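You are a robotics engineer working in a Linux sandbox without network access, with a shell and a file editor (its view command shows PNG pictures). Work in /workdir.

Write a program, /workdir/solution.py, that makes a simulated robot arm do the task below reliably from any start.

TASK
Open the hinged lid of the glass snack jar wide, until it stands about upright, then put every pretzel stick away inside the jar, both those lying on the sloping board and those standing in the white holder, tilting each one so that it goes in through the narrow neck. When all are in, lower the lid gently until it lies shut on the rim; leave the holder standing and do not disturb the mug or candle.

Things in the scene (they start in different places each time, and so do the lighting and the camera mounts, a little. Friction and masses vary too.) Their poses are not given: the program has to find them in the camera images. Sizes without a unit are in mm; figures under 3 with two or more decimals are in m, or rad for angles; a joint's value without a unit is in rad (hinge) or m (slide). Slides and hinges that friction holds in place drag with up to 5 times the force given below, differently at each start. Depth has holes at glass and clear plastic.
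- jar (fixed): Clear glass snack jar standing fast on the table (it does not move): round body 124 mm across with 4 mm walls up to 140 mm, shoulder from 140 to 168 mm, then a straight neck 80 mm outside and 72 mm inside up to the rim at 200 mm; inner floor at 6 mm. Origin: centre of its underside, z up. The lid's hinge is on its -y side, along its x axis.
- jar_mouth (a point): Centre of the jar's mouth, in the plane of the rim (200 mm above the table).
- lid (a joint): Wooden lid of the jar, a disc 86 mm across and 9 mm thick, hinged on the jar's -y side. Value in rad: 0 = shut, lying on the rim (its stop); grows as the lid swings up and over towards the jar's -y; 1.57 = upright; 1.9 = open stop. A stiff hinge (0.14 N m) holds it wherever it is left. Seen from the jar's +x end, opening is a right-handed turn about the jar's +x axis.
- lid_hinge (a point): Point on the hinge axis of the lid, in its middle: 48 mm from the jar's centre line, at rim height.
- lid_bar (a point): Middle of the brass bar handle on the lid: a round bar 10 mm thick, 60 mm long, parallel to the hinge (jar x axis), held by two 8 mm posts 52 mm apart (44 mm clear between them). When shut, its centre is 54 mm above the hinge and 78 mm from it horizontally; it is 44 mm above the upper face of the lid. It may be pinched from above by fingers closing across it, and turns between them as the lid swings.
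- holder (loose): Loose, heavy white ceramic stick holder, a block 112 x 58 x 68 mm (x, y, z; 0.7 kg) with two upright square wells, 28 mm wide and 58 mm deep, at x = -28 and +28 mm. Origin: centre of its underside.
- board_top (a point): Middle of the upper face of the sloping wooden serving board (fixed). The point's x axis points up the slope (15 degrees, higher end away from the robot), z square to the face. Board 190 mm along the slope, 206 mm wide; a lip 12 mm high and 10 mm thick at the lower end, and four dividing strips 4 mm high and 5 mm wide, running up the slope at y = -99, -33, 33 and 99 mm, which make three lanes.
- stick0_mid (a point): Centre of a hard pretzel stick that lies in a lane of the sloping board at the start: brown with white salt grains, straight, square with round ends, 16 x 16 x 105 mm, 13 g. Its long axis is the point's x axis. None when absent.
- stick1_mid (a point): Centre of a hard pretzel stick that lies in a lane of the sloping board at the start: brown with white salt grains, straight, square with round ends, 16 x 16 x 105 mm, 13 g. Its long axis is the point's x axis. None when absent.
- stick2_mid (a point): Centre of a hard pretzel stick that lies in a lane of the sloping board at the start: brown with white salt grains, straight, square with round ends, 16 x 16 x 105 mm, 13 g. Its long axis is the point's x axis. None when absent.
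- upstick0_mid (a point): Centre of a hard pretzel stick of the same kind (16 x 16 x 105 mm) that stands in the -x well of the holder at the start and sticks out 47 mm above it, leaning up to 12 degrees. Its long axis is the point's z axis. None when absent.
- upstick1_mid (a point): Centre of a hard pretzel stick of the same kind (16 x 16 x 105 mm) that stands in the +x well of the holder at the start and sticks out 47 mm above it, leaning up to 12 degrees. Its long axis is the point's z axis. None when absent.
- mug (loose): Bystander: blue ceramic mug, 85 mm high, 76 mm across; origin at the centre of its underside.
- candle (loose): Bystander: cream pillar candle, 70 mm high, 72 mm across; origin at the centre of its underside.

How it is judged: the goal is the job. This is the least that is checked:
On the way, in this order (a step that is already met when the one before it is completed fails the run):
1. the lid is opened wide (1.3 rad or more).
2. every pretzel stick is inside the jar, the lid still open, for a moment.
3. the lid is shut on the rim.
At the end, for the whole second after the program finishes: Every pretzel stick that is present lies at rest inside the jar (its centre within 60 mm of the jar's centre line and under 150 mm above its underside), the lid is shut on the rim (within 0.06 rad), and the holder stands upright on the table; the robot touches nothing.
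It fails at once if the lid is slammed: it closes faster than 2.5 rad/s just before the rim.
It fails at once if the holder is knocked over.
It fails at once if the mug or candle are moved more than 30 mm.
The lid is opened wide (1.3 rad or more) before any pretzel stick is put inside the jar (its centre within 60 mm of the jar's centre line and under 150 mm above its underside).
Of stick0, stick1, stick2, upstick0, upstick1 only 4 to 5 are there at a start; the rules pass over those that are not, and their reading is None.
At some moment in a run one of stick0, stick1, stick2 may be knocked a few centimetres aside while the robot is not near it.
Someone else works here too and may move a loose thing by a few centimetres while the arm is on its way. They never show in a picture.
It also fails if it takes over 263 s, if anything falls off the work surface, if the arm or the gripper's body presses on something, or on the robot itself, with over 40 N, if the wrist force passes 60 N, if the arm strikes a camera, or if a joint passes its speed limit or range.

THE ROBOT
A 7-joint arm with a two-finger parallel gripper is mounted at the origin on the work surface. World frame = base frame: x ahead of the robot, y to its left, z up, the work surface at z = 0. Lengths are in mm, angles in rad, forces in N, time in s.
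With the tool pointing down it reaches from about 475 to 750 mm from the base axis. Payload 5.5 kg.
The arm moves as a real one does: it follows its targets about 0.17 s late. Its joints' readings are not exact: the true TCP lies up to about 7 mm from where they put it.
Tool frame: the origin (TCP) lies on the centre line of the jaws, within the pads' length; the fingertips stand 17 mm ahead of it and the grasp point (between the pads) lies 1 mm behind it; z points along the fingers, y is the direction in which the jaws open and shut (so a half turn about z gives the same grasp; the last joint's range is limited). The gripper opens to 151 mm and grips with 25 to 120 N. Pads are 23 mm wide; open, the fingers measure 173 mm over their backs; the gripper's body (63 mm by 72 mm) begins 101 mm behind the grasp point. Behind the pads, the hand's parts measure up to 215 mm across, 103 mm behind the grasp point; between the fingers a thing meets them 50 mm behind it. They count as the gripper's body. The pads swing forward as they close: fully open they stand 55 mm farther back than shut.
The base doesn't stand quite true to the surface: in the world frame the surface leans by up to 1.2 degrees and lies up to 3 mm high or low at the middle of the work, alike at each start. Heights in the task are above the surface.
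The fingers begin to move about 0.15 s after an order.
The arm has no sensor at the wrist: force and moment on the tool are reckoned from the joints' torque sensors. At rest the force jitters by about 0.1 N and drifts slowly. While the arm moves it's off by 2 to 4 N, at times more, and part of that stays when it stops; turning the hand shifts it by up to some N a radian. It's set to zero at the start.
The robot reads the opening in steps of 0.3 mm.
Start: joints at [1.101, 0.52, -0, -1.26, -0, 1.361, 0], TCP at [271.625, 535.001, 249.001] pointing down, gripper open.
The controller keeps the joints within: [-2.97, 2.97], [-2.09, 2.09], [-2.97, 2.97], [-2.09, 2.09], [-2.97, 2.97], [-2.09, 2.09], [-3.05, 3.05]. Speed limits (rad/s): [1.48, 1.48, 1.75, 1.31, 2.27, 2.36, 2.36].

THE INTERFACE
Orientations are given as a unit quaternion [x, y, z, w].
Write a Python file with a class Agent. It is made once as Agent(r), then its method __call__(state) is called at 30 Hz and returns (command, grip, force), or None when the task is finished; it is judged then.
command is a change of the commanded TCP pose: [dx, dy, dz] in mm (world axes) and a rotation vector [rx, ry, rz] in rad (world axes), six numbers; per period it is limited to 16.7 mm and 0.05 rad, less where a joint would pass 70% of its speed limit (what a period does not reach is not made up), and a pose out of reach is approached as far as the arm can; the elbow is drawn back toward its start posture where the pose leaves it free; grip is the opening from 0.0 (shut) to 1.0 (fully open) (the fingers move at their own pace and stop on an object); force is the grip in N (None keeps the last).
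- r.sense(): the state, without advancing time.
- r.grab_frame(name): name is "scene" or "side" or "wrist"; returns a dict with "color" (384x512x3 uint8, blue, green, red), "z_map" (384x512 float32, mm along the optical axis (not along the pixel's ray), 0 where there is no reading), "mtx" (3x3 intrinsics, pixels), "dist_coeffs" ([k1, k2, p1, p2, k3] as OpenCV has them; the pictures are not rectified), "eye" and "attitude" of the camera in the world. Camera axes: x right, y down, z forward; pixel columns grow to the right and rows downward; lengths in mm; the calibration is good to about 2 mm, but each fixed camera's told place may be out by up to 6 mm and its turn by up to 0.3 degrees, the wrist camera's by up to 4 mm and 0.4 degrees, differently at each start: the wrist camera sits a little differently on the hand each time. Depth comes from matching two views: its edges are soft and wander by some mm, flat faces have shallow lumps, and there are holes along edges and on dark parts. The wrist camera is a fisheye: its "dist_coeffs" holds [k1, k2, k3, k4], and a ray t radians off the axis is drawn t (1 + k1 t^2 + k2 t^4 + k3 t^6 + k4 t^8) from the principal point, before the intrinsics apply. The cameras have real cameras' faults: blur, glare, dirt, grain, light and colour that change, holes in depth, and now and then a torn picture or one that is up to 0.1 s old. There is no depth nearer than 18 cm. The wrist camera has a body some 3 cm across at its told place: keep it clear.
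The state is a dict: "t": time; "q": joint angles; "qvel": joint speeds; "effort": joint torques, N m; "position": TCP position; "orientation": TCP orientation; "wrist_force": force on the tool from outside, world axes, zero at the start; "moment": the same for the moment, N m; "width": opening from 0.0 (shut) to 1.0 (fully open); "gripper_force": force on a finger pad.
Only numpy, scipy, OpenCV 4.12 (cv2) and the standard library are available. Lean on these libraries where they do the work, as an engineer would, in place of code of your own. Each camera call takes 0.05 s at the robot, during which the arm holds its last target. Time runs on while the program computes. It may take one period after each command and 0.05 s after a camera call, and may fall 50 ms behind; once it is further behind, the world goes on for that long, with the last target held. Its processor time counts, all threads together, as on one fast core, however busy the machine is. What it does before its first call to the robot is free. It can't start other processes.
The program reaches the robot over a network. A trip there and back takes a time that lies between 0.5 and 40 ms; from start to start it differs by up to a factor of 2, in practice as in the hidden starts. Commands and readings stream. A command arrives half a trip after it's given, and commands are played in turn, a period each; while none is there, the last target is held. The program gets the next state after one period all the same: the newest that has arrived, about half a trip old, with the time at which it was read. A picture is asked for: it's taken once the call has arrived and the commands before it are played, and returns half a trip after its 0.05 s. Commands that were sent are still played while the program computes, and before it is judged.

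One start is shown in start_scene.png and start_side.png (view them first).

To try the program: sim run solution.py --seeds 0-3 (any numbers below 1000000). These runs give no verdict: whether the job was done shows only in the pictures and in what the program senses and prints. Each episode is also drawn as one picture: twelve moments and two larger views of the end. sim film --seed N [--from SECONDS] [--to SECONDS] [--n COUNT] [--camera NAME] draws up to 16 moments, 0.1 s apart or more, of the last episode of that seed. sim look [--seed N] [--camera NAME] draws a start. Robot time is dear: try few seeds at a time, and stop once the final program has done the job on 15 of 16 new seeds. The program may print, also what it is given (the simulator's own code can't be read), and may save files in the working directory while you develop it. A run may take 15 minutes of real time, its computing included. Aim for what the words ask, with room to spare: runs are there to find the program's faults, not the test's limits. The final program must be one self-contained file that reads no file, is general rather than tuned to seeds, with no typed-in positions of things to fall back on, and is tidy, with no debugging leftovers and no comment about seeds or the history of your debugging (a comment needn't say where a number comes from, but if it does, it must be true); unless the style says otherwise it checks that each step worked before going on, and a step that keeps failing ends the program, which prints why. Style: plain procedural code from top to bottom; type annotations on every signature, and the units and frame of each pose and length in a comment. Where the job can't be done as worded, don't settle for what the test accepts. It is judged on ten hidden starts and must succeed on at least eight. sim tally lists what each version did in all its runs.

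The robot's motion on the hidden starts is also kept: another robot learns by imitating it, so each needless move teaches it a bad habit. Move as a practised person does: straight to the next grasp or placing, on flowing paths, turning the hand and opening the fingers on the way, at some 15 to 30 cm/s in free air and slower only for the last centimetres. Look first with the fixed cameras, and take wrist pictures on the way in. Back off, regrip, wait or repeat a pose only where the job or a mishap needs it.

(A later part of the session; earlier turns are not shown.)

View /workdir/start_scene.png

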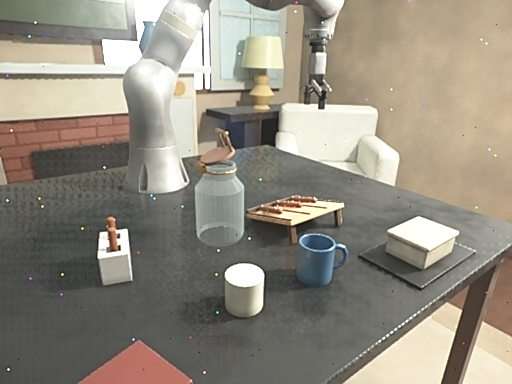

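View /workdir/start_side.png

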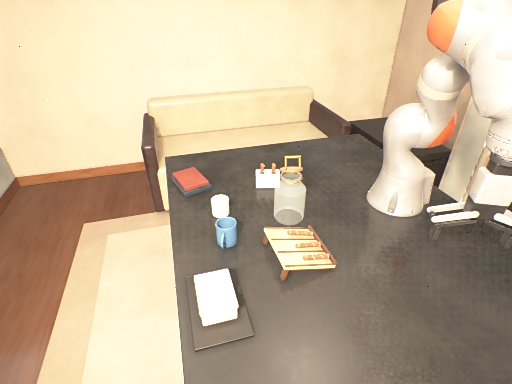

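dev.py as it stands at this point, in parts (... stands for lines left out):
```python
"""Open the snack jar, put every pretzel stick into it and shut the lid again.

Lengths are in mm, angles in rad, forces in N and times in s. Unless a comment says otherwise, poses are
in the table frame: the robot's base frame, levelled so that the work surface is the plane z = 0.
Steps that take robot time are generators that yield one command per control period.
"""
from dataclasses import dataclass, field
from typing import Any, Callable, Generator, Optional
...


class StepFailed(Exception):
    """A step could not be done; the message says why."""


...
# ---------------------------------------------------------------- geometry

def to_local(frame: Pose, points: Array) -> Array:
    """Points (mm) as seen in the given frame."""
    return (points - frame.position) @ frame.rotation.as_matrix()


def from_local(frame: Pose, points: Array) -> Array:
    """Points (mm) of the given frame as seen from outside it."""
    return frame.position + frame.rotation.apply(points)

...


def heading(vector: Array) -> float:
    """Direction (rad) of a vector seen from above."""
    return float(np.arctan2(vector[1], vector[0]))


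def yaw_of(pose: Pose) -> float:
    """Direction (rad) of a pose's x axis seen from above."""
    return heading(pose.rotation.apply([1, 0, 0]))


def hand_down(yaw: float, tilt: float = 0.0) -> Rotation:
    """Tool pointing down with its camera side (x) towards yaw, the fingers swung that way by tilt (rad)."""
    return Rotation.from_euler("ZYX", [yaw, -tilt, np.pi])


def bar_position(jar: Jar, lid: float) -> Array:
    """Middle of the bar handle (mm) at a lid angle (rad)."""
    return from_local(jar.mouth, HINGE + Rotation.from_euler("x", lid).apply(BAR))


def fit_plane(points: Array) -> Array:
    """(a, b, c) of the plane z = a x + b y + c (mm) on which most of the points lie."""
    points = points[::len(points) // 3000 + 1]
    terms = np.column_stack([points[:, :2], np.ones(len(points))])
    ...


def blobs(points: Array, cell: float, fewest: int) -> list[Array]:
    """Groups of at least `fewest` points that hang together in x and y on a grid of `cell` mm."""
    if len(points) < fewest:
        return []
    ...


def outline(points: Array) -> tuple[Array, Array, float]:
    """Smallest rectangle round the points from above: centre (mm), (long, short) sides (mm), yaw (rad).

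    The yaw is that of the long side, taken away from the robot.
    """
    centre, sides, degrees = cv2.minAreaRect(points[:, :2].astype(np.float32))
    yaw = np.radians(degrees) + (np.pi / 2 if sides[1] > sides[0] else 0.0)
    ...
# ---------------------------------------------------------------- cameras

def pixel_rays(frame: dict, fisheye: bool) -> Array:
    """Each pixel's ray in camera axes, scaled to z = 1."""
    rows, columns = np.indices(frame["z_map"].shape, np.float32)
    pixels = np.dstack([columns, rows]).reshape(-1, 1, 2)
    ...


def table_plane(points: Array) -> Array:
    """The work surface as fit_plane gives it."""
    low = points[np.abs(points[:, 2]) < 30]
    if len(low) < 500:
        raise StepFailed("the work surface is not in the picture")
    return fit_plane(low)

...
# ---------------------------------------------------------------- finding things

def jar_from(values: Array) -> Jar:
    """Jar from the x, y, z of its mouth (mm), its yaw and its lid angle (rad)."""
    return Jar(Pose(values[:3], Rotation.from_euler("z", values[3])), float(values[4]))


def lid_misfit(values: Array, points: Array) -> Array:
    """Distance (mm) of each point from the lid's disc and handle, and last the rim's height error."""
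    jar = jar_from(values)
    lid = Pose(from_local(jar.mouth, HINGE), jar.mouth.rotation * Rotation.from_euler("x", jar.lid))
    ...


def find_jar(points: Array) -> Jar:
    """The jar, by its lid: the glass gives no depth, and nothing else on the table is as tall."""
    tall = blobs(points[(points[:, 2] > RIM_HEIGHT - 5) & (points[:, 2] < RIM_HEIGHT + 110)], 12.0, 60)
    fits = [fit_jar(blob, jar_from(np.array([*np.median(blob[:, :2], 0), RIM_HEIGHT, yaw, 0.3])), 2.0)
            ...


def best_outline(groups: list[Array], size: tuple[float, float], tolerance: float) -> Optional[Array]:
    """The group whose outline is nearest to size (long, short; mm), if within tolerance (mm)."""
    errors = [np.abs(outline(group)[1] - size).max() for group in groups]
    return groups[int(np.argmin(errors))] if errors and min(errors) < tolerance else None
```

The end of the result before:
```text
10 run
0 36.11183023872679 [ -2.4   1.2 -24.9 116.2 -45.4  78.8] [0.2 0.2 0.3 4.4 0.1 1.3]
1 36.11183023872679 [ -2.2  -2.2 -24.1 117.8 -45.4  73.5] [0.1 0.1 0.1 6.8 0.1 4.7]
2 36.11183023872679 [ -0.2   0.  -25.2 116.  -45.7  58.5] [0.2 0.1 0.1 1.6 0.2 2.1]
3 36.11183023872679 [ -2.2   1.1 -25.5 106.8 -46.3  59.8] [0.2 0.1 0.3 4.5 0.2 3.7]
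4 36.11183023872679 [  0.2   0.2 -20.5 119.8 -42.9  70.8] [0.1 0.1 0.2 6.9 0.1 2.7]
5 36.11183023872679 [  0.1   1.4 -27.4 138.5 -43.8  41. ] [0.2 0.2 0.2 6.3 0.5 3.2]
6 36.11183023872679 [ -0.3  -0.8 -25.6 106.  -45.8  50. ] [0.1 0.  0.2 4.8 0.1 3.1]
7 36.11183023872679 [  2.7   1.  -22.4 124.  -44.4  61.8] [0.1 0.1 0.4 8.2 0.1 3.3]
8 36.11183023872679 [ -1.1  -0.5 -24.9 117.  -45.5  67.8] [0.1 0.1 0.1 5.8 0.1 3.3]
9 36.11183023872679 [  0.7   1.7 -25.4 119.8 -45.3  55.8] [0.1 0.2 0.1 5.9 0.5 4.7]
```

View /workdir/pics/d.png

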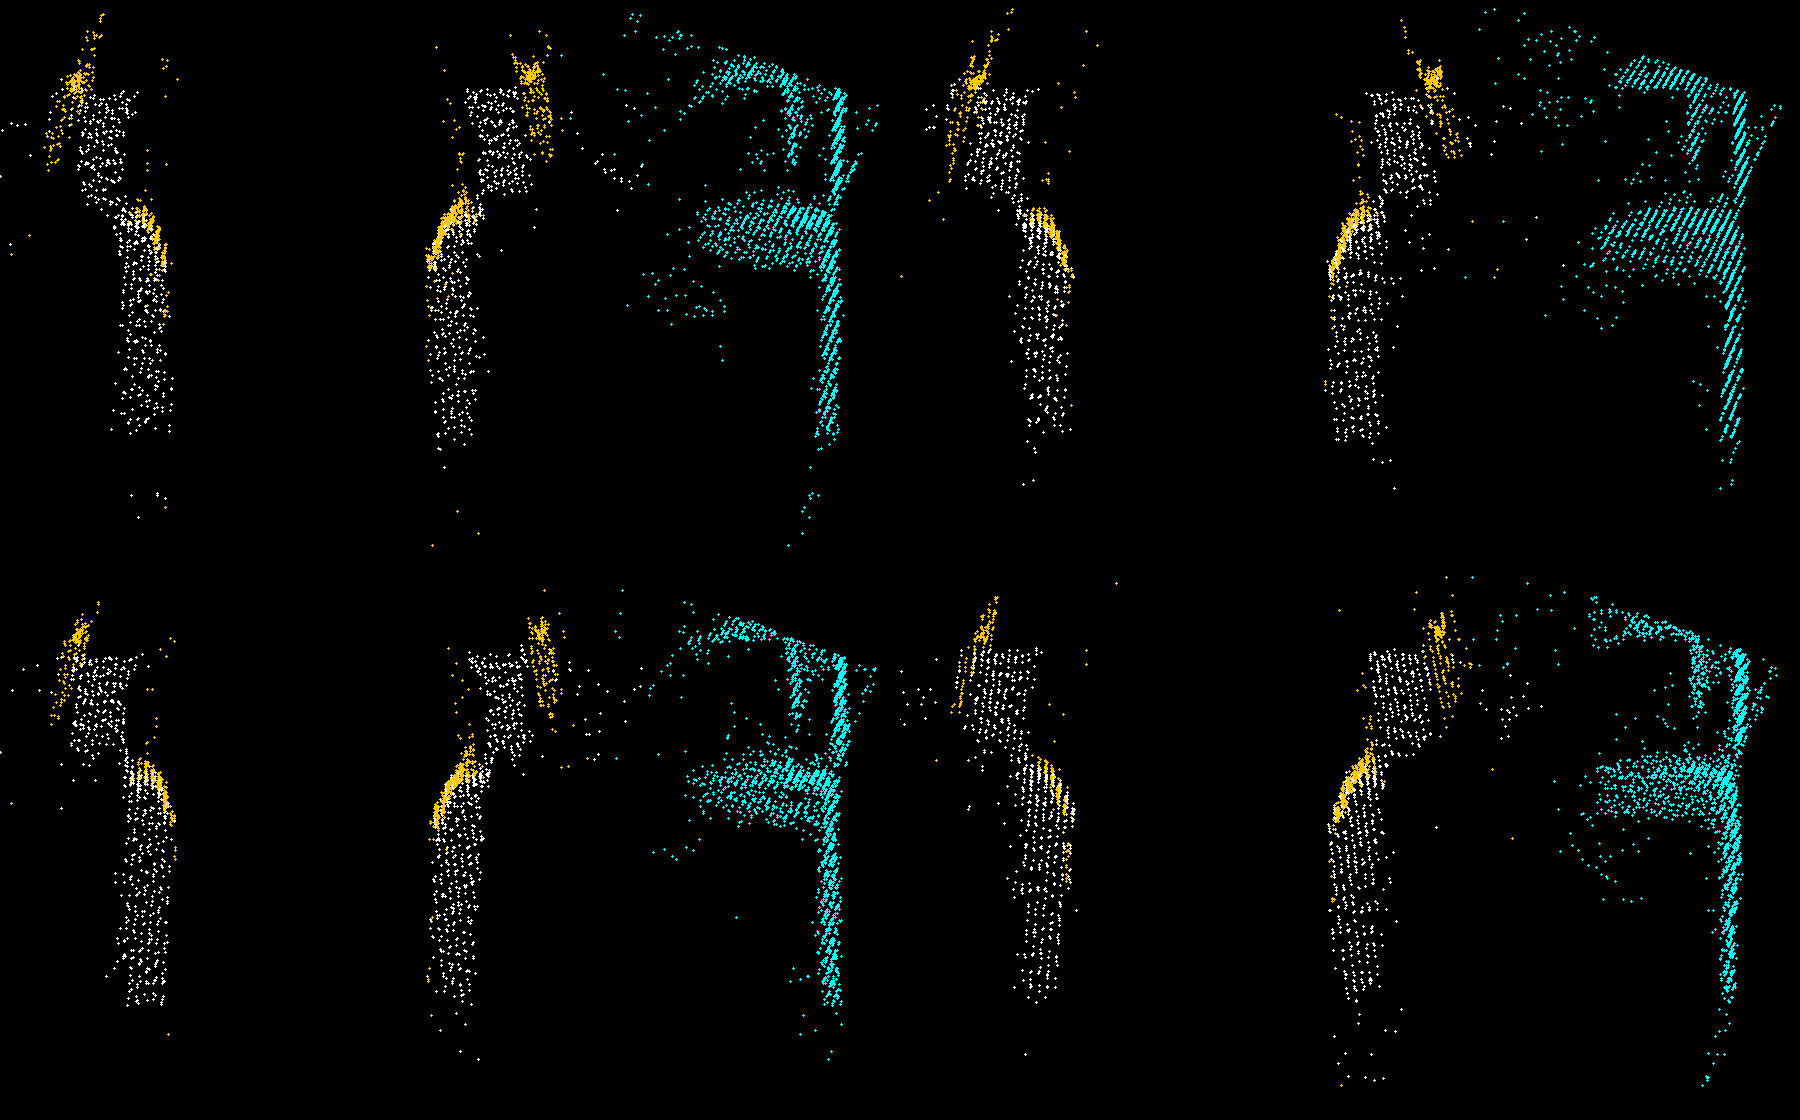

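```bash
cd /workdir; cat > solution.py <<'E'
"""Open the snack jar, put every pretzel stick into it and shut the lid again.

Lengths are in mm, angles in rad, forces in N and times in s. Unless a comment says otherwise, poses and
points are in the table frame: the robot's base frame, levelled so that the work surface is the plane z = 0.
Steps that take robot time are generators that yield one command per control period.
"""
from dataclasses import dataclass, field
from typing import Any, Generator, Optional

import cv2
import numpy as np
from scipy.optimize import least_squares
from scipy.spatial.transform import Rotation

Array = np.ndarray
Command = tuple[Array, float, float]  # pose change (mm, rad, world axes), opening (0 to 1), grip (N)
Steps = Generator[Command, None, Any]

PERIOD = 1 / 30  # s
UP = np.array([0.0, 0.0, 1.0])
ATTEMPTS = 3  # at any one step

# The things, mm.
RIM_HEIGHT = 200.0
NECK_RADIUS = 36.0  # inside
LID_TOP = 292.0  # height of the upright lid
HINGE = np.array([0.0, -48.0, 0.0])  # jar frame: origin at the centre of the mouth, x along the hinge
BAR = np.array([0.0, 78.0, 54.0])  # lid frame: origin on the hinge, axes as the jar's when shut
BAR_WIDTH = 10.0
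HOLDER_SIZE = (112.0, 58.0)  # along its x and y
HOLDER_HEIGHT = 68.0
WELL_X = 28.0  # holder frame, either side of the centre
BOARD_SIZE = (206.0, 184.0)  # across and along the slope, seen from above
BOARD_TOP_EDGE = 95.0  # board frame x
STICK_LENGTH = 105.0
STICK_WIDTH = 16.0
FEWEST_STICKS = 4

# The hand, mm, tool frame.
FULL_OPENING = 151.0
FINGERTIP = 17.0  # ahead of the TCP
PAD_HALF_WIDTH = 11.5
PAD_THICKNESS = 9.0
PAD_SHOULDER = -24.6  # z at which the wrist camera sees the pads' bevelled back ends, at BAR_OPENING
BAR_OPENING = 36.0  # finger gaps
STANDING_OPENING = 52.0
RELEASE_OPENING = 34.0
GRIP = 25.0  # N

# Motion.
FAST, SLOW = 280.0, 90.0  # mm/s
BRAKING, ACCELERATION = 520.0, 850.0  # mm/s^2
LEVER = 250.0  # mm of travel that count as much as 1 rad of turn
BUMP = 12.0  # N
LID_OPEN = 1.63  # rad
LID_SPEED, LID_CREEP = 0.9, 0.09  # rad/s
LID_ACCELERATION = 2.0  # rad/s^2
BAR_ROLL = 3.5  # mm that the bar rolls towards the fingertips for each rad that it turns between them
YIELDING = 0.2  # mm/s for each N with which the bar pulls the hand off its arc


class StepFailed(Exception):
    """A step could not be done; the message says why."""


@dataclass
class Pose:
    position: Array  # mm
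    rotation: Rotation


@dataclass
class Jar:
    mouth: Pose  # the jar frame
    lid: float  # rad, 0 = shut


@dataclass(eq=False)
class Stick:
    top: Array  # a point on its upper side where it is to be gripped, mm
    tip: Array  # the end that goes into the jar first, mm
    grasp: Pose  # TCP pose in which the fingers close on it
    opening: Optional[float]  # finger gap on the way in, mm; None if the fingers have no room
    standing: bool


@dataclass
class Scene:
    jar: Jar
    holder: Pose  # origin under its centre
    board: Pose  # origin in the middle of its face, x up the slope, z square to the face
    sticks: list[Stick] = field(default_factory=list)  # those still outside the jar


@dataclass
class Arm:
    robot: Any
    state: dict  # newest readings, world frame
    command: Pose  # commanded TCP pose, world frame
    table: Pose  # the table frame, world frame
    mount: Optional[Pose] = None  # the wrist camera as told, tool frame
    mount_error: Array = field(default_factory=lambda: np.zeros(3))  # mm, tool frame
    velocity: Array = field(default_factory=lambda: np.zeros(6))  # commanded, mm/s; turns times LEVER
    opening: float = FULL_OPENING  # commanded finger gap, mm
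    rays: dict[str, Array] = field(default_factory=dict)  # for each camera, see pixel_rays


# ---------------------------------------------------------------- geometry

def to_local(frame: Pose, points: Array) -> Array:
    """Points (mm) as seen in the given frame."""
    return (points - frame.position) @ frame.rotation.as_matrix()


def from_local(frame: Pose, points: Array) -> Array:
    """Points (mm) of the given frame as seen from outside it."""
    return frame.position + points @ frame.rotation.as_matrix().T


def relative(frame: Pose, pose: Pose) -> Pose:
    """A pose as seen in the given frame."""
    return Pose(to_local(frame, pose.position), frame.rotation.inv() * pose.rotation)


def raised(pose: Pose, height: float) -> Pose:
    """The pose moved up by height (mm)."""
    return Pose(pose.position + height * UP, pose.rotation)


def at_height(point: Array, z: float) -> Array:
    """The point (mm) straight over or under this one at height z (mm)."""
    return np.array([point[0], point[1], z])


def heading(vector: Array) -> float:
    """Direction (rad) of a vector seen from above."""
    return float(np.arctan2(vector[1], vector[0]))


def yaw_of(pose: Pose) -> float:
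    """Direction (rad) of a pose's x axis seen from above."""
    return heading(pose.rotation.apply([1, 0, 0]))


def hand_down(yaw: float, tilt: float = 0.0) -> Rotation:
    """Tool pointing down with its camera side (x) towards yaw, the fingers swung that way by tilt (rad)."""
    return Rotation.from_euler("ZYX", [yaw, -tilt, np.pi])


def bar_position(jar: Jar, lid: float) -> Array:
    """Middle of the bar handle (mm) at a lid angle (rad)."""
    return from_local(jar.mouth, HINGE + Rotation.from_euler("x", lid).apply(BAR))


def fit_plane(points: Array) -> Array:
    """(a, b, c) of the plane z = a x + b y + c (mm) on which most of the points lie."""
    points = points[::len(points) // 3000 + 1]
    terms = np.column_stack([points[:, :2], np.ones(len(points))])
    inliers = np.ones(len(points), bool)
    for _ in range(8):
        plane = np.linalg.lstsq(terms[inliers], points[inliers, 2], rcond=None)[0]
        errors = np.abs(terms @ plane - points[:, 2])
        inliers = errors <= 2.5 * np.median(errors)
    return plane


def blobs(points: Array, cell: float, fewest: int) -> list[Array]:
    """Groups of at least `fewest` points that hang together in x and y on a grid of `cell` mm."""
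    if len(points) < fewest:
        return []
    rows, columns = ((points[:, :2] - points[:, :2].min(0)) / cell).astype(int).T
    grid = np.zeros((rows.max() + 1, columns.max() + 1), np.uint8)
    grid[rows, columns] = 1
    labels = cv2.connectedComponents(grid)[1][rows, columns]
    return [points[labels == label] for label in np.flatnonzero(np.bincount(labels) >= fewest)]


def outline(points: Array) -> tuple[Array, Array, float]:
    """Smallest rectangle round the points from above: centre (mm), (long, short) sides (mm), yaw (rad).

    The yaw is that of the long side, taken towards +x.
    """
    centre, sides, degrees = cv2.minAreaRect(points[:, :2].astype(np.float32))
    yaw = np.radians(degrees) + (np.pi / 2 if sides[1] > sides[0] else 0.0)
    yaw = (yaw + np.pi / 2) % np.pi - np.pi / 2
    return np.array([*centre, 0.0]), np.array([max(sides), min(sides)]), float(yaw)


# ---------------------------------------------------------------- finding things in depth points

def jar_from(values: Array) -> Jar:
    """Jar from the x, y, z of its mouth (mm), its yaw and its lid angle (rad)."""
    return Jar(Pose(values[:3], Rotation.from_euler("z", values[3])), float(values[4]))


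def jar_values(jar: Jar) -> Array:
    """The inverse of jar_from."""
    return np.array([*jar.mouth.position, yaw_of(jar.mouth), jar.lid])


def lid_misfit(values: Array, points: Array) -> Array:
    """Distance (mm) of each point from the lid's disc and handle, and last the rim's height error."""
    jar = jar_from(values)
    lid = Pose(from_local(jar.mouth, HINGE), jar.mouth.rotation * Rotation.from_euler("x", jar.lid))
    x, y, z = to_local(lid, points).T
    # The radii are 1 mm under size, as depth is lost along edges.
    beyond_edge = np.hypot(x, y + HINGE[1]) - 42.0
    disc = np.hypot(np.maximum(beyond_edge, 0), z - np.where(beyond_edge > 0, np.clip(z, 1, 10), 10))
    bar = np.sqrt(np.maximum(np.abs(x) - 25, 0) ** 2 + (y - BAR[1]) ** 2 + (z - BAR[2]) ** 2) - 4.0
    posts = np.sqrt((np.abs(x) - 26) ** 2 + (y - BAR[1]) ** 2 + (z - np.clip(z, 10, BAR[2])) ** 2) - 3.0
    return np.append(np.minimum(disc, np.abs(np.minimum(bar, posts))), values[2] - RIM_HEIGHT)


def fit_jar(points: Array, guess: Jar, noise: float) -> tuple[Jar, float]:
    """Fit the lid to the points near a guess; also gives the share of them within 2 * noise (mm) of it."""
    local = to_local(guess.mouth, points)
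    points = points[(np.hypot(local[:, 0], local[:, 1]) < 70) & (local[:, 2] > 0) & (local[:, 2] < 110)]
    if len(points) < 60:
        return guess, 0.0
    fit = least_squares(lid_misfit, jar_values(guess), args=(points[::len(points) // 900 + 1],),
                        loss="cauchy", f_scale=noise, x_scale=[1, 1, 1, 0.02, 0.02], ftol=1e-4, max_nfev=25)
    return jar_from(fit.x), float(np.mean(np.abs(fit.fun) < 2 * noise))


def find_jar(points: Array) -> Optional[Jar]:
    """The jar, by its lid: the glass gives no depth, and nothing else on the table is as tall."""
    tall = blobs(points[points[:, 2] > RIM_HEIGHT - 5], 12.0, 60)
    fits = [fit_jar(blob, jar_from(np.array([*np.median(blob[:, :2], 0), RIM_HEIGHT, yaw, 0.3])), 2.0)
            for blob in tall for yaw in np.linspace(-np.pi, np.pi, 6, endpoint=False)]
    fits = [(jar, share) for jar, share in fits if jar.lid > -0.1 and share > 0.7]
    return max(fits, key=lambda fit: fit[1])[0] if fits else None


def best_outline(groups: list[Array], size: tuple[float, float], tolerance: float) -> Optional[Array]:
    """The group whose outline is nearest to size (long, short; mm), if within tolerance (mm)."""
    errors = [np.abs(outline(group)[1] - size).max() for group in groups]
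    return groups[int(np.argmin(errors))] if errors and min(errors) < tolerance else None


def find_holder(points: Array) -> Optional[Pose]:
    """The holder's frame, by the outline of its top."""
    upper = points[(points[:, 2] > HOLDER_HEIGHT - 10) & (points[:, 2] < HOLDER_HEIGHT + 8)]
    top = best_outline(blobs(upper, 7.0, 60), HOLDER_SIZE, 20.0)
    if top is None:
        return None
    centre, _, yaw = outline(top)
    return Pose(centre, Rotation.from_euler("z", yaw))


def board_frame(face: Array, centre: Array) -> Pose:
    """Frame on the plane of the face's points, over centre (mm): x up the slope, z square to the plane."""
    a, b, c = fit_plane(face)
    rotation = Rotation.from_euler("ZY", [np.arctan2(b, a), -np.arctan(np.hypot(a, b))])
    return Pose(at_height(centre, a * centre[0] + b * centre[1] + c), rotation)


def find_board(points: Array) -> Optional[Pose]:
    """The board's frame, roughly, by its outline."""
    face = best_outline(blobs(points[(points[:, 2] > 14) & (points[:, 2] < 100)], 9.0, 500), BOARD_SIZE, 45.0)
    return None if face is None else board_frame(face, outline(face)[0])


def refit_board(points: Array, board: Pose) -> Optional[Pose]:
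    """The board's frame from a close view of its face, sides and top edge; None without such a view."""
    near = points[(np.abs(to_local(board, points)) < [125, 130, 12]).all(1) & (points[:, 2] > 14)]
    if len(near) < 2500:
        return None
    board = board_frame(near, board.position)
    local = to_local(board, near)
    low, high = np.percentile(local[np.abs(local[:, 2] - 1) < 3], [0.5, 99.5], axis=0)
    if abs(high[1] - low[1] - BOARD_SIZE[0]) > 20:
        return None
    return Pose(from_local(board, np.array([high[0] - BOARD_TOP_EDGE, (low[1] + high[1]) / 2, 0])), board.rotation)


def standing_sticks(points: Array, holder: Pose) -> list[Stick]:
    """The sticks in the holder. The jaws close across it over the well, which stands a leaning stick up."""
    local = to_local(holder, points)
    ends = local[(np.abs(local - [0, 0, 115]) < [60, 32, 15]).all(1)]
    sticks = []
    for well in (-WELL_X, WELL_X):
        end = ends[ends[:, 0] * well > 0]
        if len(end) >= 6:
            top = np.median(end[end[:, 2] > np.percentile(end[:, 2], 90) - 5], 0)
            grasp = np.array([well + 0.8 * (top[0] - well), np.clip(top[1], -3, 3), HOLDER_HEIGHT + 12 + FINGERTIP])
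            sticks.append(Stick(from_local(holder, top), from_local(holder, np.array([well, grasp[1], 10.0])),
                                Pose(from_local(holder, grasp), hand_down(yaw_of(holder))), STANDING_OPENING, True))
    return sticks


def lying_stick(body: Array, obstacles: Array, support: Pose) -> Optional[Stick]:
    """The stick with these upper-side points, gripped near its +x end. Points in the support's frame, mm."""
    middle = body[:, :2].mean(0)
    direction = np.linalg.eigh(np.cov(body[:, :2].T))[1][:, 1]
    direction *= np.copysign(1, direction[0])
    first, last = np.percentile((body[:, :2] - middle) @ direction, [1, 99])
    if last - first < 30:
        return None
    # Stick frame: on the support under the gripped end, x along the stick.
    frame = Pose(at_height(middle + (last + 2) * direction, 0), Rotation.from_euler("z", heading(direction)))
    x, y, _ = to_local(frame, obstacles).T
    ways = [(inset, gap, side) for inset in (22, 36, 50)
            for gap, side in ((34, 0), (26, 0), (28, 3), (28, -3))]
    free = [(inset, gap, side) for inset, gap, side in ways
            if np.sum((np.abs(x + inset) < PAD_HALF_WIDTH + 3) & (np.abs(y) > STICK_WIDTH / 2 + 4)
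                      & (np.abs(y - side) < gap / 2 + PAD_THICKNESS + 2)) < 4]
    inset, gap, side = free[0] if free else (22, None, 0)
    top, tip, under_jaws = from_local(support, from_local(frame, np.array(
        [[-inset, 0, STICK_WIDTH], [-STICK_LENGTH, 0, STICK_WIDTH / 2], [-inset, side, 0]])))
    # On the slope the pads' uphill corners are the lowest; they pass 2 mm over the 4 mm dividing strips.
    slope = np.arccos(support.rotation.apply(UP)[2].clip(-1, 1))
    height = FINGERTIP + PAD_HALF_WIDTH * np.tan(slope) + 6.0
    yaw = heading((support.rotation * frame.rotation).apply([1, 0, 0]))
    return Stick(top, tip, Pose(under_jaws + height * UP, hand_down(yaw)), gap, False)


def board_sticks(points: Array, board: Pose) -> list[Stick]:
    """The sticks lying on the board."""
    local = to_local(board, points)
    x, y, z = local.T
    obstacles = local[(np.abs(x) < 130) & (np.abs(y) < 150) & (z > 9)]
    above_lip = local[(x > -74) & (x < 120) & (np.abs(y) < 112) & (z > 12) & (z < 30)]
    sticks = [lying_stick(body, obstacles, board) for body in blobs(above_lip, 3.5, 30)]
    return [stick for stick in sticks if stick is not None]


# ---------------------------------------------------------------- looking

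def pixel_rays(frame: dict, fisheye: bool) -> Array:
    """Each pixel's ray in camera axes, scaled to z = 1."""
    rows, columns = np.indices(frame["z_map"].shape, np.float32)
    pixels = np.dstack([columns, rows]).reshape(-1, 1, 2)
    undistort = cv2.fisheye.undistortPoints if fisheye else cv2.undistortPoints
    flat = undistort(pixels, frame["mtx"], np.asarray(frame["dist_coeffs"], float))
    return np.dstack([flat.reshape(*rows.shape, 2), np.ones_like(rows)])


def take_picture(arm: Arm, camera: str, max_step: float) -> tuple[Array, Pose]:
    """Depth points (mm, camera frame) but those on steps over max_step (mm), and the camera's world pose."""
    frame = arm.robot.grab_frame(camera)
    if camera not in arm.rays:
        arm.rays[camera] = pixel_rays(frame, camera == "wrist")
    depth = frame["z_map"]
    window = np.ones((3, 3), np.uint8)
    steps = cv2.dilate(depth, window) - cv2.erode(np.where(depth > 0, depth, np.float32(1e6)), window)
    good = (depth > 0) & (steps < max_step)
    return arm.rays[camera][good] * depth[good][:, None], Pose(frame["eye"], Rotation.from_quat(frame["attitude"]))


def work_area(points: Array) -> Array:
    """The points (mm) that are over the part of the table within and just beyond the arm's reach."""
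    x, y, z = points.T
    return points[(x > 330) & (x < 850) & (np.abs(y) < 480) & (z > -30) & (z < 330)]


def table_plane(points: Array) -> Array:
    """The work surface as fit_plane gives it."""
    low = points[points[:, 2] < 30]
    if len(low) < 500:
        raise StepFailed("the work surface is not in the picture")
    return fit_plane(low)


def fixed_view(arm: Arm, camera: str) -> tuple[Array, Array]:
    """A fixed camera's points (mm; world x and y, height over the surface) and the surface's world plane."""
    points, eye = take_picture(arm, camera, 30.0)
    points = work_area(from_local(eye, points))
    plane = table_plane(points)
    points[:, 2] -= points[:, :2] @ plane[:2] + plane[2]
    return points, plane


def first_look(arm: Arm) -> Scene:
    """With the arm at rest: set the table frame and find the jar, the holder and the board."""
    arm.mount = relative(arm.command, take_picture(arm, "wrist", 12.0)[1])
    jar = holder = board = None
    for _ in range(2 * ATTEMPTS):
        (front, front_plane), (side, side_plane) = fixed_view(arm, "scene"), fixed_view(arm, "side")
        jar = jar or find_jar(front)
        holder = holder or find_holder(front) or find_holder(side)
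        board = board or find_board(side) or find_board(front)
        if jar and holder and board:
            a, b, c = (front_plane + side_plane) / 2
            arm.table = Pose(c * UP, Rotation.align_vectors([[-a, -b, 1]], [UP])[0])
            return Scene(jar, holder, board)
    missing = [name for name, thing in (("jar", jar), ("holder", holder), ("board", board)) if not thing]
    raise StepFailed(f"the fixed cameras do not show the {' or the '.join(missing)}")


def measure_mount_error(points: Array) -> Optional[Array]:
    """How far (mm) the empty pads at BAR_OPENING appear from where they are. Points in the tool frame, mm."""
    near = points[(np.abs(points) < [25, 40, 40]).all(1)]
    edges = near[(near[:, 2] > -15) & (near[:, 2] < 8)]
    left, right = edges[edges[:, 1] > 0], edges[edges[:, 1] < 0]
    if min(len(left), len(right)) < 15:
        return None
    error = np.array([np.median(edges[:, 0]) - PAD_HALF_WIDTH, (np.median(left[:, 1]) + np.median(right[:, 1])) / 2, 0])
    shoulders = near[(np.abs(near - error - [0, 0, PAD_SHOULDER]) < [8, BAR_OPENING / 2 + 6, 12]).all(1)]
    if len(shoulders) < 40:
        return None
    return at_height(error, np.median(shoulders[:, 2]) - PAD_SHOULDER)


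def wrist_view(arm: Arm, calibrate: bool = False) -> Array:
    """The wrist camera's points (mm) but those on the hand. Sets the table frame's height under the hand."""
    points, eye = take_picture(arm, "wrist", 12.0)
    points = from_local(arm.mount, points)
    error = measure_mount_error(points) if calibrate else None
    if error is not None:
        arm.mount_error = error
    points -= arm.mount_error
    points = points[(points[:, 2] > FINGERTIP + 6) | (np.abs(points[:, 0]) > 30) | (np.abs(points[:, 1]) > 75)]
    eye = relative(arm.table, eye)
    rotation = eye.rotation * arm.mount.rotation.inv()
    hand = Pose(eye.position - rotation.apply(arm.mount.position), rotation)
    points = work_area(from_local(hand, points))
    floor = table_plane(points) @ at_height(hand.position, 1)
    arm.table = raised(arm.table, floor)
    return points - floor * UP


def is_gone(stick: Stick, points: Array) -> bool:
    """Whether the points show the stick's place, and show it empty."""
    there = points[(np.abs(points[:, :2] - stick.top[:2]) < 6).all(1)]
    return len(there) >= 3 and there[:, 2].max() < stick.top[2] - 8


def update_sticks(scene: Scene, points: Array) -> list[Stick]:
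    """Bring the holder, the board and the sticks up to date from wrist points; gives the sticks in view."""
    seen = []
    holder, board = find_holder(points), refit_board(points, scene.board)
    if holder:
        scene.holder = holder
        seen += standing_sticks(points, holder)
    if board:
        scene.board = board
        seen += board_sticks(points, board)
    hidden = [old for old in scene.sticks if not is_gone(old, points)
              and all(np.linalg.norm(new.top - old.top) > 22 for new in seen)]
    scene.sticks = seen + hidden
    return seen


# ---------------------------------------------------------------- moving

def measured_pose(arm: Arm) -> Pose:
    """The TCP pose that the arm reports."""
    return relative(arm.table, Pose(arm.state["position"], Rotation.from_quat(arm.state["orientation"])))


def commanded_pose(arm: Arm) -> Pose:
    """The TCP pose that the arm is following."""
    return relative(arm.table, arm.command)


def wrist_force(arm: Arm) -> Array:
    """Force on the tool (N, table axes)."""
    return arm.table.rotation.inv().apply(arm.state["wrist_force"])


def finger_gap(arm: Arm) -> float:
    """The gap (mm) that the gripper reports."""
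    return arm.state["width"] * FULL_OPENING


def holds(arm: Arm, width: float) -> bool:
    """Whether the fingers press on something of about this width (mm)."""
    return -5 < finger_gap(arm) - width < 8 and arm.state["gripper_force"] > GRIP / 2


def advance(arm: Arm, velocity: Array) -> Command:
    """The command for one period at this velocity (mm/s, table axes; turns times LEVER)."""
    arm.velocity = velocity
    step, turn = arm.table.rotation.apply(velocity.reshape(2, 3)) * [[PERIOD], [PERIOD / LEVER]]
    arm.command = Pose(arm.command.position + step, Rotation.from_rotvec(turn) * arm.command.rotation)
    return np.concatenate([step, turn]), arm.opening / FULL_OPENING, GRIP


def wait(arm: Arm, seconds: float) -> Steps:
    """Hold still."""
    for _ in range(round(seconds / PERIOD)):
        yield advance(arm, np.zeros(6))


def stop_short(arm: Arm) -> Steps:
    """Take back the commanded travel that the lagging arm has not made yet."""
    lead = commanded_pose(arm).position - measured_pose(arm).position
    yield advance(arm, np.concatenate([-lead / PERIOD * min(1, 15 / (np.linalg.norm(lead) + 1e-6)), np.zeros(3)]))
    arm.velocity = np.zeros(6)


def move(arm: Arm, goal: Pose, speed: float = FAST, blend: float = 0.3) -> Steps:
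    """Steer straight for the goal at speed (mm/s); within blend (mm) of it the next move takes over."""
    while True:
        pose = commanded_pose(arm)
        error = np.concatenate([goal.position - pose.position, LEVER * (goal.rotation * pose.rotation.inv()).as_rotvec()])
        distance = np.linalg.norm(error)
        if distance < blend:
            return
        change = error / distance * min(speed, np.sqrt(2 * BRAKING * distance), 12 * distance) - arm.velocity
        yield advance(arm, arm.velocity + change * min(1, ACCELERATION * PERIOD / (np.linalg.norm(change) + 1e-6)))


def move_gently(arm: Arm, goal: Pose) -> Steps:
    """Move slowly to the goal; gives False if the hand bumped into something and stopped."""
    before = wrist_force(arm)
    for command in move(arm, goal, SLOW):
        yield command
        if np.linalg.norm(wrist_force(arm) - before) > BUMP:
            yield from stop_short(arm)
            return False
    return True


def grip(arm: Arm, width: float) -> Steps:
    """Close the fingers; gives whether they caught something of about this width (mm)."""
    arm.opening = 0.0
    for _ in range(round(1.2 / PERIOD)):
        yield from wait(arm, PERIOD)
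        if holds(arm, width) or finger_gap(arm) < 2:
            break
    return holds(arm, width)


def release(arm: Arm, opening: float) -> Steps:
    """Open the fingers towards this gap (mm), and go on as soon as they have let go."""
    free = min(finger_gap(arm) + 6, opening - 2)
    arm.opening = opening
    for _ in range(round(1.5 / PERIOD)):
        yield from wait(arm, PERIOD)
        if finger_gap(arm) > free:
            return
    raise StepFailed("the fingers do not open")


def behind_lid(jar: Jar, point: Array) -> bool:
    """Whether the open lid stands between a point (mm) and the jar's mouth."""
    return bool(to_local(jar.mouth, point)[1] < HINGE[1])


def beside_jar(jar: Jar, towards: Array, distance: float, z: float) -> Array:
    """The point at a distance (mm) from the jar's axis towards another point, at height z (mm)."""
    direction = at_height(towards - jar.mouth.position, 0)
    return at_height(jar.mouth.position + distance * direction / np.linalg.norm(direction), z)


def partly_turned(start: Rotation, end: Rotation, share: float) -> Rotation:
    """The rotation that share (0 to 1) of the way from start to end."""
    return (end * start.inv()) ** share * start


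def leave_jar(arm: Arm, jar: Jar, goal: Pose) -> Steps:
    """Start the empty hand on its way from the mouth or the bar to the goal, clear of the rim and the lid."""
    pose = commanded_pose(arm)
    if np.linalg.norm(at_height(pose.position - jar.mouth.position, 0)) > 140:
        return
    clear = LID_TOP + FINGERTIP + 25
    from_behind, to_behind = behind_lid(jar, pose.position), behind_lid(jar, goal.position)
    if from_behind or to_behind:
        yield from move(arm, Pose(at_height(pose.position, clear), pose.rotation), blend=25)
        reach = min(150.0, np.linalg.norm(at_height(goal.position - jar.mouth.position, 0)))
        way = beside_jar(jar, goal.position, reach if to_behind else 40.0, clear)
        yield from move(arm, Pose(way, partly_turned(pose.rotation, goal.rotation, 0.7)), blend=40)
    else:
        way = beside_jar(jar, goal.position, 75.0, RIM_HEIGHT + 70)
        yield from move(arm, Pose(way, partly_turned(pose.rotation, goal.rotation, 0.25)), blend=40)


# ---------------------------------------------------------------- the lid

def bar_grasp(jar: Jar) -> Pose:
    """TCP pose for pinching the bar from above, a little deep since it rolls towards the fingertips."""
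    return Pose(bar_position(jar, jar.lid) - 3 * UP, hand_down(yaw_of(jar.mouth)))


def locate_lid(arm: Arm, scene: Scene, calibrate: bool = False) -> Jar:
    """The jar and its shut or partly open lid, from a wrist picture."""
    for _ in range(ATTEMPTS):
        jar, share = fit_jar(wrist_view(arm, calibrate), scene.jar, 1.0)
        if share > 0.7:
            return jar
    raise StepFailed("the wrist camera does not show the lid")


def swing_lid(arm: Arm, jar: Jar, closing: bool) -> Steps:
    """Lead the pinched bar along its arc, giving way to sideways forces; gives whether it got to the end.

    Opening ends at LID_OPEN. Closing slows to a creep before the rim and ends when the rim pushes back.
    """
    sign, end = (-1.0, 0.07) if closing else (1.0, LID_OPEN)
    hinge, axis = from_local(jar.mouth, HINGE), jar.mouth.rotation.apply([1, 0, 0])
    free_force = wrist_force(arm)
    rate, drags = 0.0, []
    while holds(arm, BAR_WIDTH) and jar.lid > -0.12:
        left = sign * (end - jar.lid)
        if left <= 0 and not closing:
            return True
        lever = np.cross(axis, bar_position(jar, jar.lid) - hinge)
        forward = sign * lever / np.linalg.norm(lever)
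        force = wrist_force(arm) - free_force
        drag = -force @ forward
        if left <= 0:
            drags.append(drag)
            if drag > np.median(drags) + 6:
                yield from stop_short(arm)
                jar.lid = 0.0
                return True
        if np.linalg.norm(force) > 42:
            break
        limit = LID_SPEED * np.clip((40 - np.linalg.norm(force)) / 15, 0, 1)
        rate = max(LID_CREEP, min(limit, rate + LID_ACCELERATION * PERIOD, np.sqrt(2 * LID_ACCELERATION * max(left, 0))))
        lid = jar.lid + sign * rate * PERIOD
        velocity = (bar_position(jar, lid) - bar_position(jar, jar.lid)) / PERIOD
        jar.lid = lid
        velocity += BAR_ROLL * rate * UP + YIELDING * (force + drag * forward)
        yield advance(arm, np.concatenate([velocity, np.zeros(3)]))
    yield from stop_short(arm)
    return False


def open_lid(arm: Arm, scene: Scene) -> Steps:
    """Go to the bar, looking for the sticks on the way, and swing the lid upright. Gives the bar's grasp."""
    arm.opening = BAR_OPENING
    hover = raised(bar_grasp(scene.jar), 100)
    yield from move(arm, hover, blend=np.linalg.norm(hover.position - scene.board.position) * 0.75)
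    update_sticks(scene, wrist_view(arm, calibrate=True))
    for _ in range(ATTEMPTS):
        yield from move(arm, raised(bar_grasp(scene.jar), 100), blend=35)
        scene.jar = locate_lid(arm, scene, calibrate=True)
        yield from move(arm, raised(bar_grasp(scene.jar), 38), blend=8)
        scene.jar = locate_lid(arm, scene)
        opened = ((yield from move_gently(arm, bar_grasp(scene.jar))) and (yield from grip(arm, BAR_WIDTH))
                  and (yield from swing_lid(arm, scene.jar, closing=False)))
        yield from release(arm, BAR_OPENING)
        if opened:
            pose = commanded_pose(arm)
            return Pose(at_height(pose.position, bar_grasp(scene.jar).position[2]), pose.rotation)
        yield from move(arm, raised(commanded_pose(arm), 50), blend=15)
    raise StepFailed("the lid could not be opened")


def shut_lid(arm: Arm, scene: Scene, grasp: Pose) -> Steps:
    """From over the bar: pinch it in the given pose, lower the lid onto the rim, let go and check it."""
    for _ in range(ATTEMPTS):
        yield from move(arm, raised(grasp, 35), blend=12)
        if (yield from move_gently(arm, grasp)) and (yield from grip(arm, BAR_WIDTH)):
            yield from swing_lid(arm, scene.jar, closing=True)
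        yield from release(arm, BAR_OPENING)
        yield from move(arm, raised(commanded_pose(arm), 80))
        scene.jar = locate_lid(arm, scene)
        if scene.jar.lid < 0.035:
            return
        grasp = bar_grasp(scene.jar)
    raise StepFailed("the lid could not be shut")


# ---------------------------------------------------------------- the sticks

def next_stick(sticks: list[Stick], near: Array) -> Optional[Stick]:
    """Of the sticks that leave the fingers room, the nearest to a point (mm)."""
    free = [stick for stick in sticks if stick.opening is not None]
    return min(free, key=lambda stick: np.linalg.norm(stick.top - near), default=None)


def pick_stick(arm: Arm, scene: Scene, stick: Stick) -> Steps:
    """Go to a stick, following it in wrist pictures, and grip it. Gives the stick as gripped, or None."""
    arm.opening = stick.opening
    yield from leave_jar(arm, scene.jar, stick.grasp)
    yield from move(arm, raised(stick.grasp, 130), blend=45)
    stick = next_stick(update_sticks(scene, wrist_view(arm)), stick.top) or stick
    for _ in range(2 * ATTEMPTS):
        arm.opening = stick.opening
        yield from move(arm, raised(stick.grasp, 50), blend=12)
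        aimed_at = stick.grasp.position
        seen = next_stick(update_sticks(scene, wrist_view(arm)), stick.top)
        stick = seen or stick
        if seen and np.linalg.norm(stick.grasp.position - aimed_at) < 7:
            arm.opening = stick.opening
            if (yield from move_gently(arm, stick.grasp)) and (yield from grip(arm, STICK_WIDTH)):
                scene.sticks.remove(stick)
                return stick
            yield from release(arm, stick.opening)
            break
        if not seen:
            yield from wait(arm, 0.1)
    yield from move(arm, raised(commanded_pose(arm), 60), blend=20)
    return None


def drop_pose(jar: Jar, stick: Stick) -> Pose:
    """TCP pose in which the gripped stick hangs, about upright, in the middle of the neck."""
    tip = to_local(stick.grasp, stick.tip)
    to_lid = yaw_of(jar.mouth) - np.pi / 2
    if stick.standing:
        rotation = hand_down(to_lid)  # the hand's thin side faces the lid
    else:
        easy_yaw = heading(jar.mouth.position) - 1.2  # keeps the tilted wrist away from the robot's base
        rotation = hand_down(np.clip(easy_yaw, to_lid - 0.6, to_lid + 0.6), min(np.arctan2(-tip[0], tip[2]) - 0.2, 1.2))
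    return Pose(jar.mouth.position + 25 * UP - at_height(rotation.apply(tip), 0) / 2, rotation)


def put_in_jar(arm: Arm, jar: Jar, stick: Stick) -> Steps:
    """Carry the gripped stick into the neck and let it go; gives False if it was lost on the way."""
    drop = drop_pose(jar, stick)
    hang = np.linalg.norm(stick.tip - stick.grasp.position)
    yield from move(arm, raised(stick.grasp, 125 if stick.standing else 75), blend=35)
    if behind_lid(jar, stick.grasp.position):
        z = LID_TOP + hang + 25
        way = beside_jar(jar, stick.grasp.position, 150.0, z)
        yield from move(arm, Pose(way, partly_turned(stick.grasp.rotation, drop.rotation, 0.6)), blend=45)
    else:
        z = RIM_HEIGHT + hang + 50
    yield from move(arm, Pose(at_height(drop.position, z), drop.rotation), blend=25)
    if not holds(arm, STICK_WIDTH):
        return False
    yield from move(arm, Pose(at_height(drop.position, RIM_HEIGHT + hang), drop.rotation), blend=15)
    if not (yield from move_gently(arm, drop)):
        raise StepFailed("a stick met something on its way into the neck")
    yield from release(arm, RELEASE_OPENING)
    for _ in range(2 * ATTEMPTS):
        yield from wait(arm, 0.1)
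        x, y, z = to_local(jar.mouth, wrist_view(arm)).T
        if np.sum((np.hypot(x, y) < NECK_RADIUS - 4) & (z > -15) & (z < 60)) < 30:
            return True
    raise StepFailed("a stick is stuck in the jar's mouth")


# ---------------------------------------------------------------- the job

def do_job(arm: Arm) -> Steps:
    """Open the lid, put the sticks away, shut the lid."""
    scene = first_look(arm)
    bar = yield from open_lid(arm, scene)
    stored = mishaps = 0
    while True:
        stick = next_stick(scene.sticks, commanded_pose(arm).position)
        if stick is None:
            arm.opening = BAR_OPENING
            yield from leave_jar(arm, scene.jar, bar)
            yield from move(arm, raised(bar, 60), blend=25)
            update_sticks(scene, wrist_view(arm))
            if not scene.sticks:
                break
            mishaps += 1
        else:
            stick = yield from pick_stick(arm, scene, stick)
            if stick and (yield from put_in_jar(arm, scene.jar, stick)):
                stored += 1
            else:
                mishaps += 1
        if mishaps > ATTEMPTS:
            raise StepFailed(f"a stick could not be put away; {stored} are in the jar")
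    if stored < FEWEST_STICKS:
        raise StepFailed(f"only {stored} sticks were found")
    yield from shut_lid(arm, scene, bar)
    print(f"Done: {stored} sticks are in the jar and the lid is shut.")


class Agent:
    """Plays the job's commands, one for each control period."""

    def __init__(self, r: Any) -> None:
        state = r.sense()
        start = Pose(np.array(state["position"]), Rotation.from_quat(state["orientation"]))  # world frame
        self.arm = Arm(r, state, start, Pose(np.zeros(3), Rotation.identity()))
        self.steps = do_job(self.arm)

    def __call__(self, state: dict) -> Optional[Command]:
        self.arm.state = state
        try:
            return next(self.steps, None)
        except StepFailed as failure:
            print(f"Stopped: {failure}.")
            return None
E
cat > hooks.py <<'E'

# ---- development logging
import pickle,time,traceback
np.set_printoptions(precision=1,suppress=True,linewidth=200)
LOG={'ticks':[],'frames':[],'ev':[]}; A=[None]
def T(): return round(A[0].state['t'],2)
def ev(*a): LOG['ev'].append((T(),)+a)
def wrapgen(name):
    f=globals()[name]
    def g(*a,**k):
        ev('>'+name); r=yield from f(*a,**k); ev('<'+name,r if isinstance(r,(bool,np.bool_)) else r is not None,round(finger_gap(A[0]),1)); return r
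    globals()[name]=g
for n in ['grip','swing_lid','pick_stick','put_in_jar','move_gently','shut_lid']: wrapgen(n)
_wv=wrist_view
def wrist_view(arm,calibrate=False):
    z=arm.table.position[2]; p=_wv(arm,calibrate)
    LOG['frames'][-1]+=(arm.table,arm.mount,arm.mount_error)
    ev('view','dfloor',round(arm.table.position[2]-z,1),'tcp',measured_pose(arm).position,'v',arm.velocity[:3].round(),arm.mount_error if calibrate else ''); return p
globals()['wrist_view']=wrist_view
_us=update_sticks
def update_sticks(scene,points):
    r=_us(scene,points); ev('sticks',len(r),[(s.grasp.position,round(np.degrees(yaw_of(s.grasp))),s.opening) for s in scene.sticks],'holder',scene.holder.position[:2]); LOG['scene']=(jar_values(scene.jar),); return r
_fj=locate_lid
def locate_lid(arm,scene,calibrate=False):
    j=_fj(arm,scene,calibrate); ev('lid',j.mouth.position,round(np.degrees(yaw_of(j.mouth)),1),round(j.lid,3)); return j
class Rb:
    def __init__(s,r): s.r=r
    def sense(s): return s.r.sense()
    def grab_frame(s,n):
        f=s.r.grab_frame(n); LOG['frames'].append((T(),n,f)); return f
_A=Agent
def plain(x):
    if isinstance(x,Pose): return (x.position,x.rotation.as_quat())
    return x
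class Agent(_A):
    def __init__(s,r): super().__init__(Rb(r)); A[0]=s.arm
    def __call__(s,st):
        try: c=super().__call__(st)
        except Exception: traceback.print_exc(); print(traceback.format_exc()); c=None
        LOG['ticks'].append((st,s.arm.command.position,s.arm.command.rotation.as_quat(),plain(s.arm.table)))
        if c is None:
            LOG['frames']=[tuple(plain(x) for x in f) for f in LOG['frames']]
            pickle.dump(LOG,open(f'data/r_{int(time.time()*1000)}.pkl','wb'))
        return c
E
cat > go.sh <<'E'
#!/bin/bash
# usage: go.sh seed...
cat solution.py hooks.py $EXTRA > dev.py
for s in "$@"; do rm -f data/r_*; sim run dev.py --seeds $s | grep -v "^1 run"; for f in data/r_*; do [ -f $f ] && mv $f data/run$s.pkl; done; done
E
chmod +x go.sh
cat > show.py <<'E'
import pickle,sys,numpy as np
np.set_printoptions(precision=1,suppress=True,linewidth=200)
L=pickle.load(open(f'data/run{sys.argv[1]}.pkl','rb'))
for e in L['ev']: print(*[str(x).replace('array','').replace('np.float64','') for x in e])
E
./go.sh 0; python3 show.py 0
```

```text
seed 0: ran (50.18 s, 0.05 s of it while the program computed)
  peaks (forces smoothed over 0.04 s; joint_speed as a share of its limit): {'wrist_N': 54.12, 'joint_speed': 0.7}; upsets: ['stick0 knocked at 46.3 s']
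  printed:
    Done: 4 sticks are in the jar and the lid is shut.
seed 0 drawn, picture: /workdir/pics/film_29_0.png
1.78 view dfloor -6.1 tcp [407.7 252.1 305.6] v [ 110. -224.   49.] [-2.4  1.1 -1.5]
1.78 sticks 2 [(([579.9, 172.2,  69.2]), 13, 34), (([551.4, 303.2,  68.7]), 17, 34)] holder [ 555.7 -268.6]
2.88 view dfloor 1.9 tcp [521.   21.2 349.5] v [  76. -154.   30.] [-2.1  1.  -0.7]
2.88 lid [541.3 -52.7 199.6] -20.9 0.157
3.52 view dfloor 0.2 tcp [549.6 -36.3 321.5] v [ -4.  12. -68.] 
3.52 lid [541.9 -53.3 199.3] -21.6 0.166
3.52 >move_gently
4.18 <move_gently True 36.1
4.18 >grip
4.55 <grip True 8.4
4.55 >swing_lid
6.55 <swing_lid True 8.4
6.78 >pick_stick
8.58 view dfloor -0.6 tcp [567.2  98.8 249.2] v [  34.  187. -126.] 
8.58 sticks 4 [(([ 531.4, -276.5,   97. ]), 12, 52.0), (([ 585.8, -265.2,   97. ]), 12, 52.0), (([580.6, 169.9,  69.5]), 14, 34), (([552.6, 300.9,  69.7]), 17, 34)] holder [ 555.9 -274.5]
9.15 view dfloor -0.2 tcp [579.4 164.4 157.1] v [   4.   15. -113.] 
9.15 sticks 4 [(([ 532.9, -275.6,   97. ]), 11, 52.0), (([ 588. , -264.9,   97. ]), 11, 52.0), (([581. , 170.4,  69.6]), 13, 34), (([553.2, 300.1,  69.4]), 17, 34)] holder [ 561.6 -273.1]
9.15 >move_gently
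10.02 <move_gently True 33.9
10.02 >grip
10.32 <grip True 14.5
10.32 <pick_stick True 14.5
10.32 >put_in_jar
13.05 >move_gently
14.05 <move_gently True 13.9
14.38 view dfloor 2.1 tcp [543.9 -62.1 222.6] v [0. 0. 0.] 
14.38 <put_in_jar True 33.9
14.38 >pick_stick
16.85 view dfloor -1.0 tcp [ 578.9 -223.3  277.9] v [  19.  -87. -126.] 
16.85 sticks 3 [(([ 529.8, -275. ,   97. ]), 12, 52.0), (([ 585.7, -263.7,   97. ]), 12, 52.0), (([550.5, 301.1,  70.7]), 18, 34)] holder [ 557.2 -272.1]
17.41 view dfloor 0.1 tcp [ 584.3 -253.4  184.9] v [  -1.   -8. -114.] 
17.41 sticks 2 [(([ 531.3, -275.3,   97. ]), 13, 52.0), (([ 585.3, -264.5,   97. ]), 13, 52.0), (([550.5, 301.1,  70.7]), 18, 34)] holder [ 556.5 -272.4]
17.41 >move_gently
18.27 <move_gently True 51.9
18.27 >grip
18.68 <grip True 16.4
18.68 <pick_stick True 16.4
18.68 >put_in_jar
22.24 >move_gently
23.21 <move_gently True 14.8
23.54 view dfloor -0.4 tcp [539.7 -46.4 225.4] v [0. 0. 0.] 
23.54 <put_in_jar True 33.9
23.54 >pick_stick
26.38 view dfloor 0.2 tcp [ 531.1 -236.1  269.4] v [  -4.  -81. -108.] 
26.38 sticks 2 [(([ 529.7, -275.3,   97. ]), 13, 52.0), (([551.3, 300.6,  71.1]), 16, 34)] holder [ 555.1 -270.5]
26.93 view dfloor 0.0 tcp [ 528.8 -265.5  183.7] v [  -2.   -5. -111.] 
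26.93 sticks 1 [(([ 529. , -276.1,   97. ]), 14, 52.0), (([551.3, 300.6,  71.1]), 16, 34)] holder [ 554.  -272.4]
26.93 >move_gently
27.8 <move_gently True 51.9
27.8 >grip
28.2 <grip True 16.4
28.2 <pick_stick True 16.4
28.2 >put_in_jar
31.77 >move_gently
32.73 <move_gently True 14.8
33.07 view dfloor -0.3 tcp [539.5 -46.9 225.3] v [0. 0. 0.] 
33.07 <put_in_jar True 33.9
33.07 >pick_stick
35.57 view dfloor -1.0 tcp [548.3 259.  213. ] v [  3. 126. -27.] 
35.57 sticks 1 [(([553.8, 302.3,  69.7]), 18, 34)] holder [ 564.1 -270.7]
36.12 view dfloor -0.3 tcp [551.  308.3 159.4] v [   4.   -1. -122.] 
36.12 sticks 1 [(([554.5, 302.9,  69.8]), 16, 34)] holder [ 564.1 -270.7]
36.12 >move_gently
36.99 <move_gently True 33.9
36.99 >grip
37.29 <grip True 15.2
37.29 <pick_stick True 15.2
37.29 >put_in_jar
40.29 >move_gently
41.33 <move_gently True 14.2
41.66 view dfloor 2.8 tcp [542.  -54.4 222.2] v [0. 0. 0.] 
41.66 <put_in_jar True 33.9
43.66 view dfloor -1.5 tcp [ 501.4 -138.6  334.1] v [ -6. -12.  -5.] 
43.66 sticks 0 [] holder [ 557.5 -270.6]
43.66 >shut_lid
43.92 >move_gently
44.56 <move_gently True 36.1
44.56 >grip
44.92 <grip True 9.4
44.92 >swing_lid
47.79 <swing_lid True 8.7
48.76 view dfloor 0.0 tcp [549.2 -14.7 328.6] v [0. 0. 4.] 
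48.76 lid [541.1 -53.8 199. ] -21.4 0.012
48.76 <shut_lid False 36.1
```

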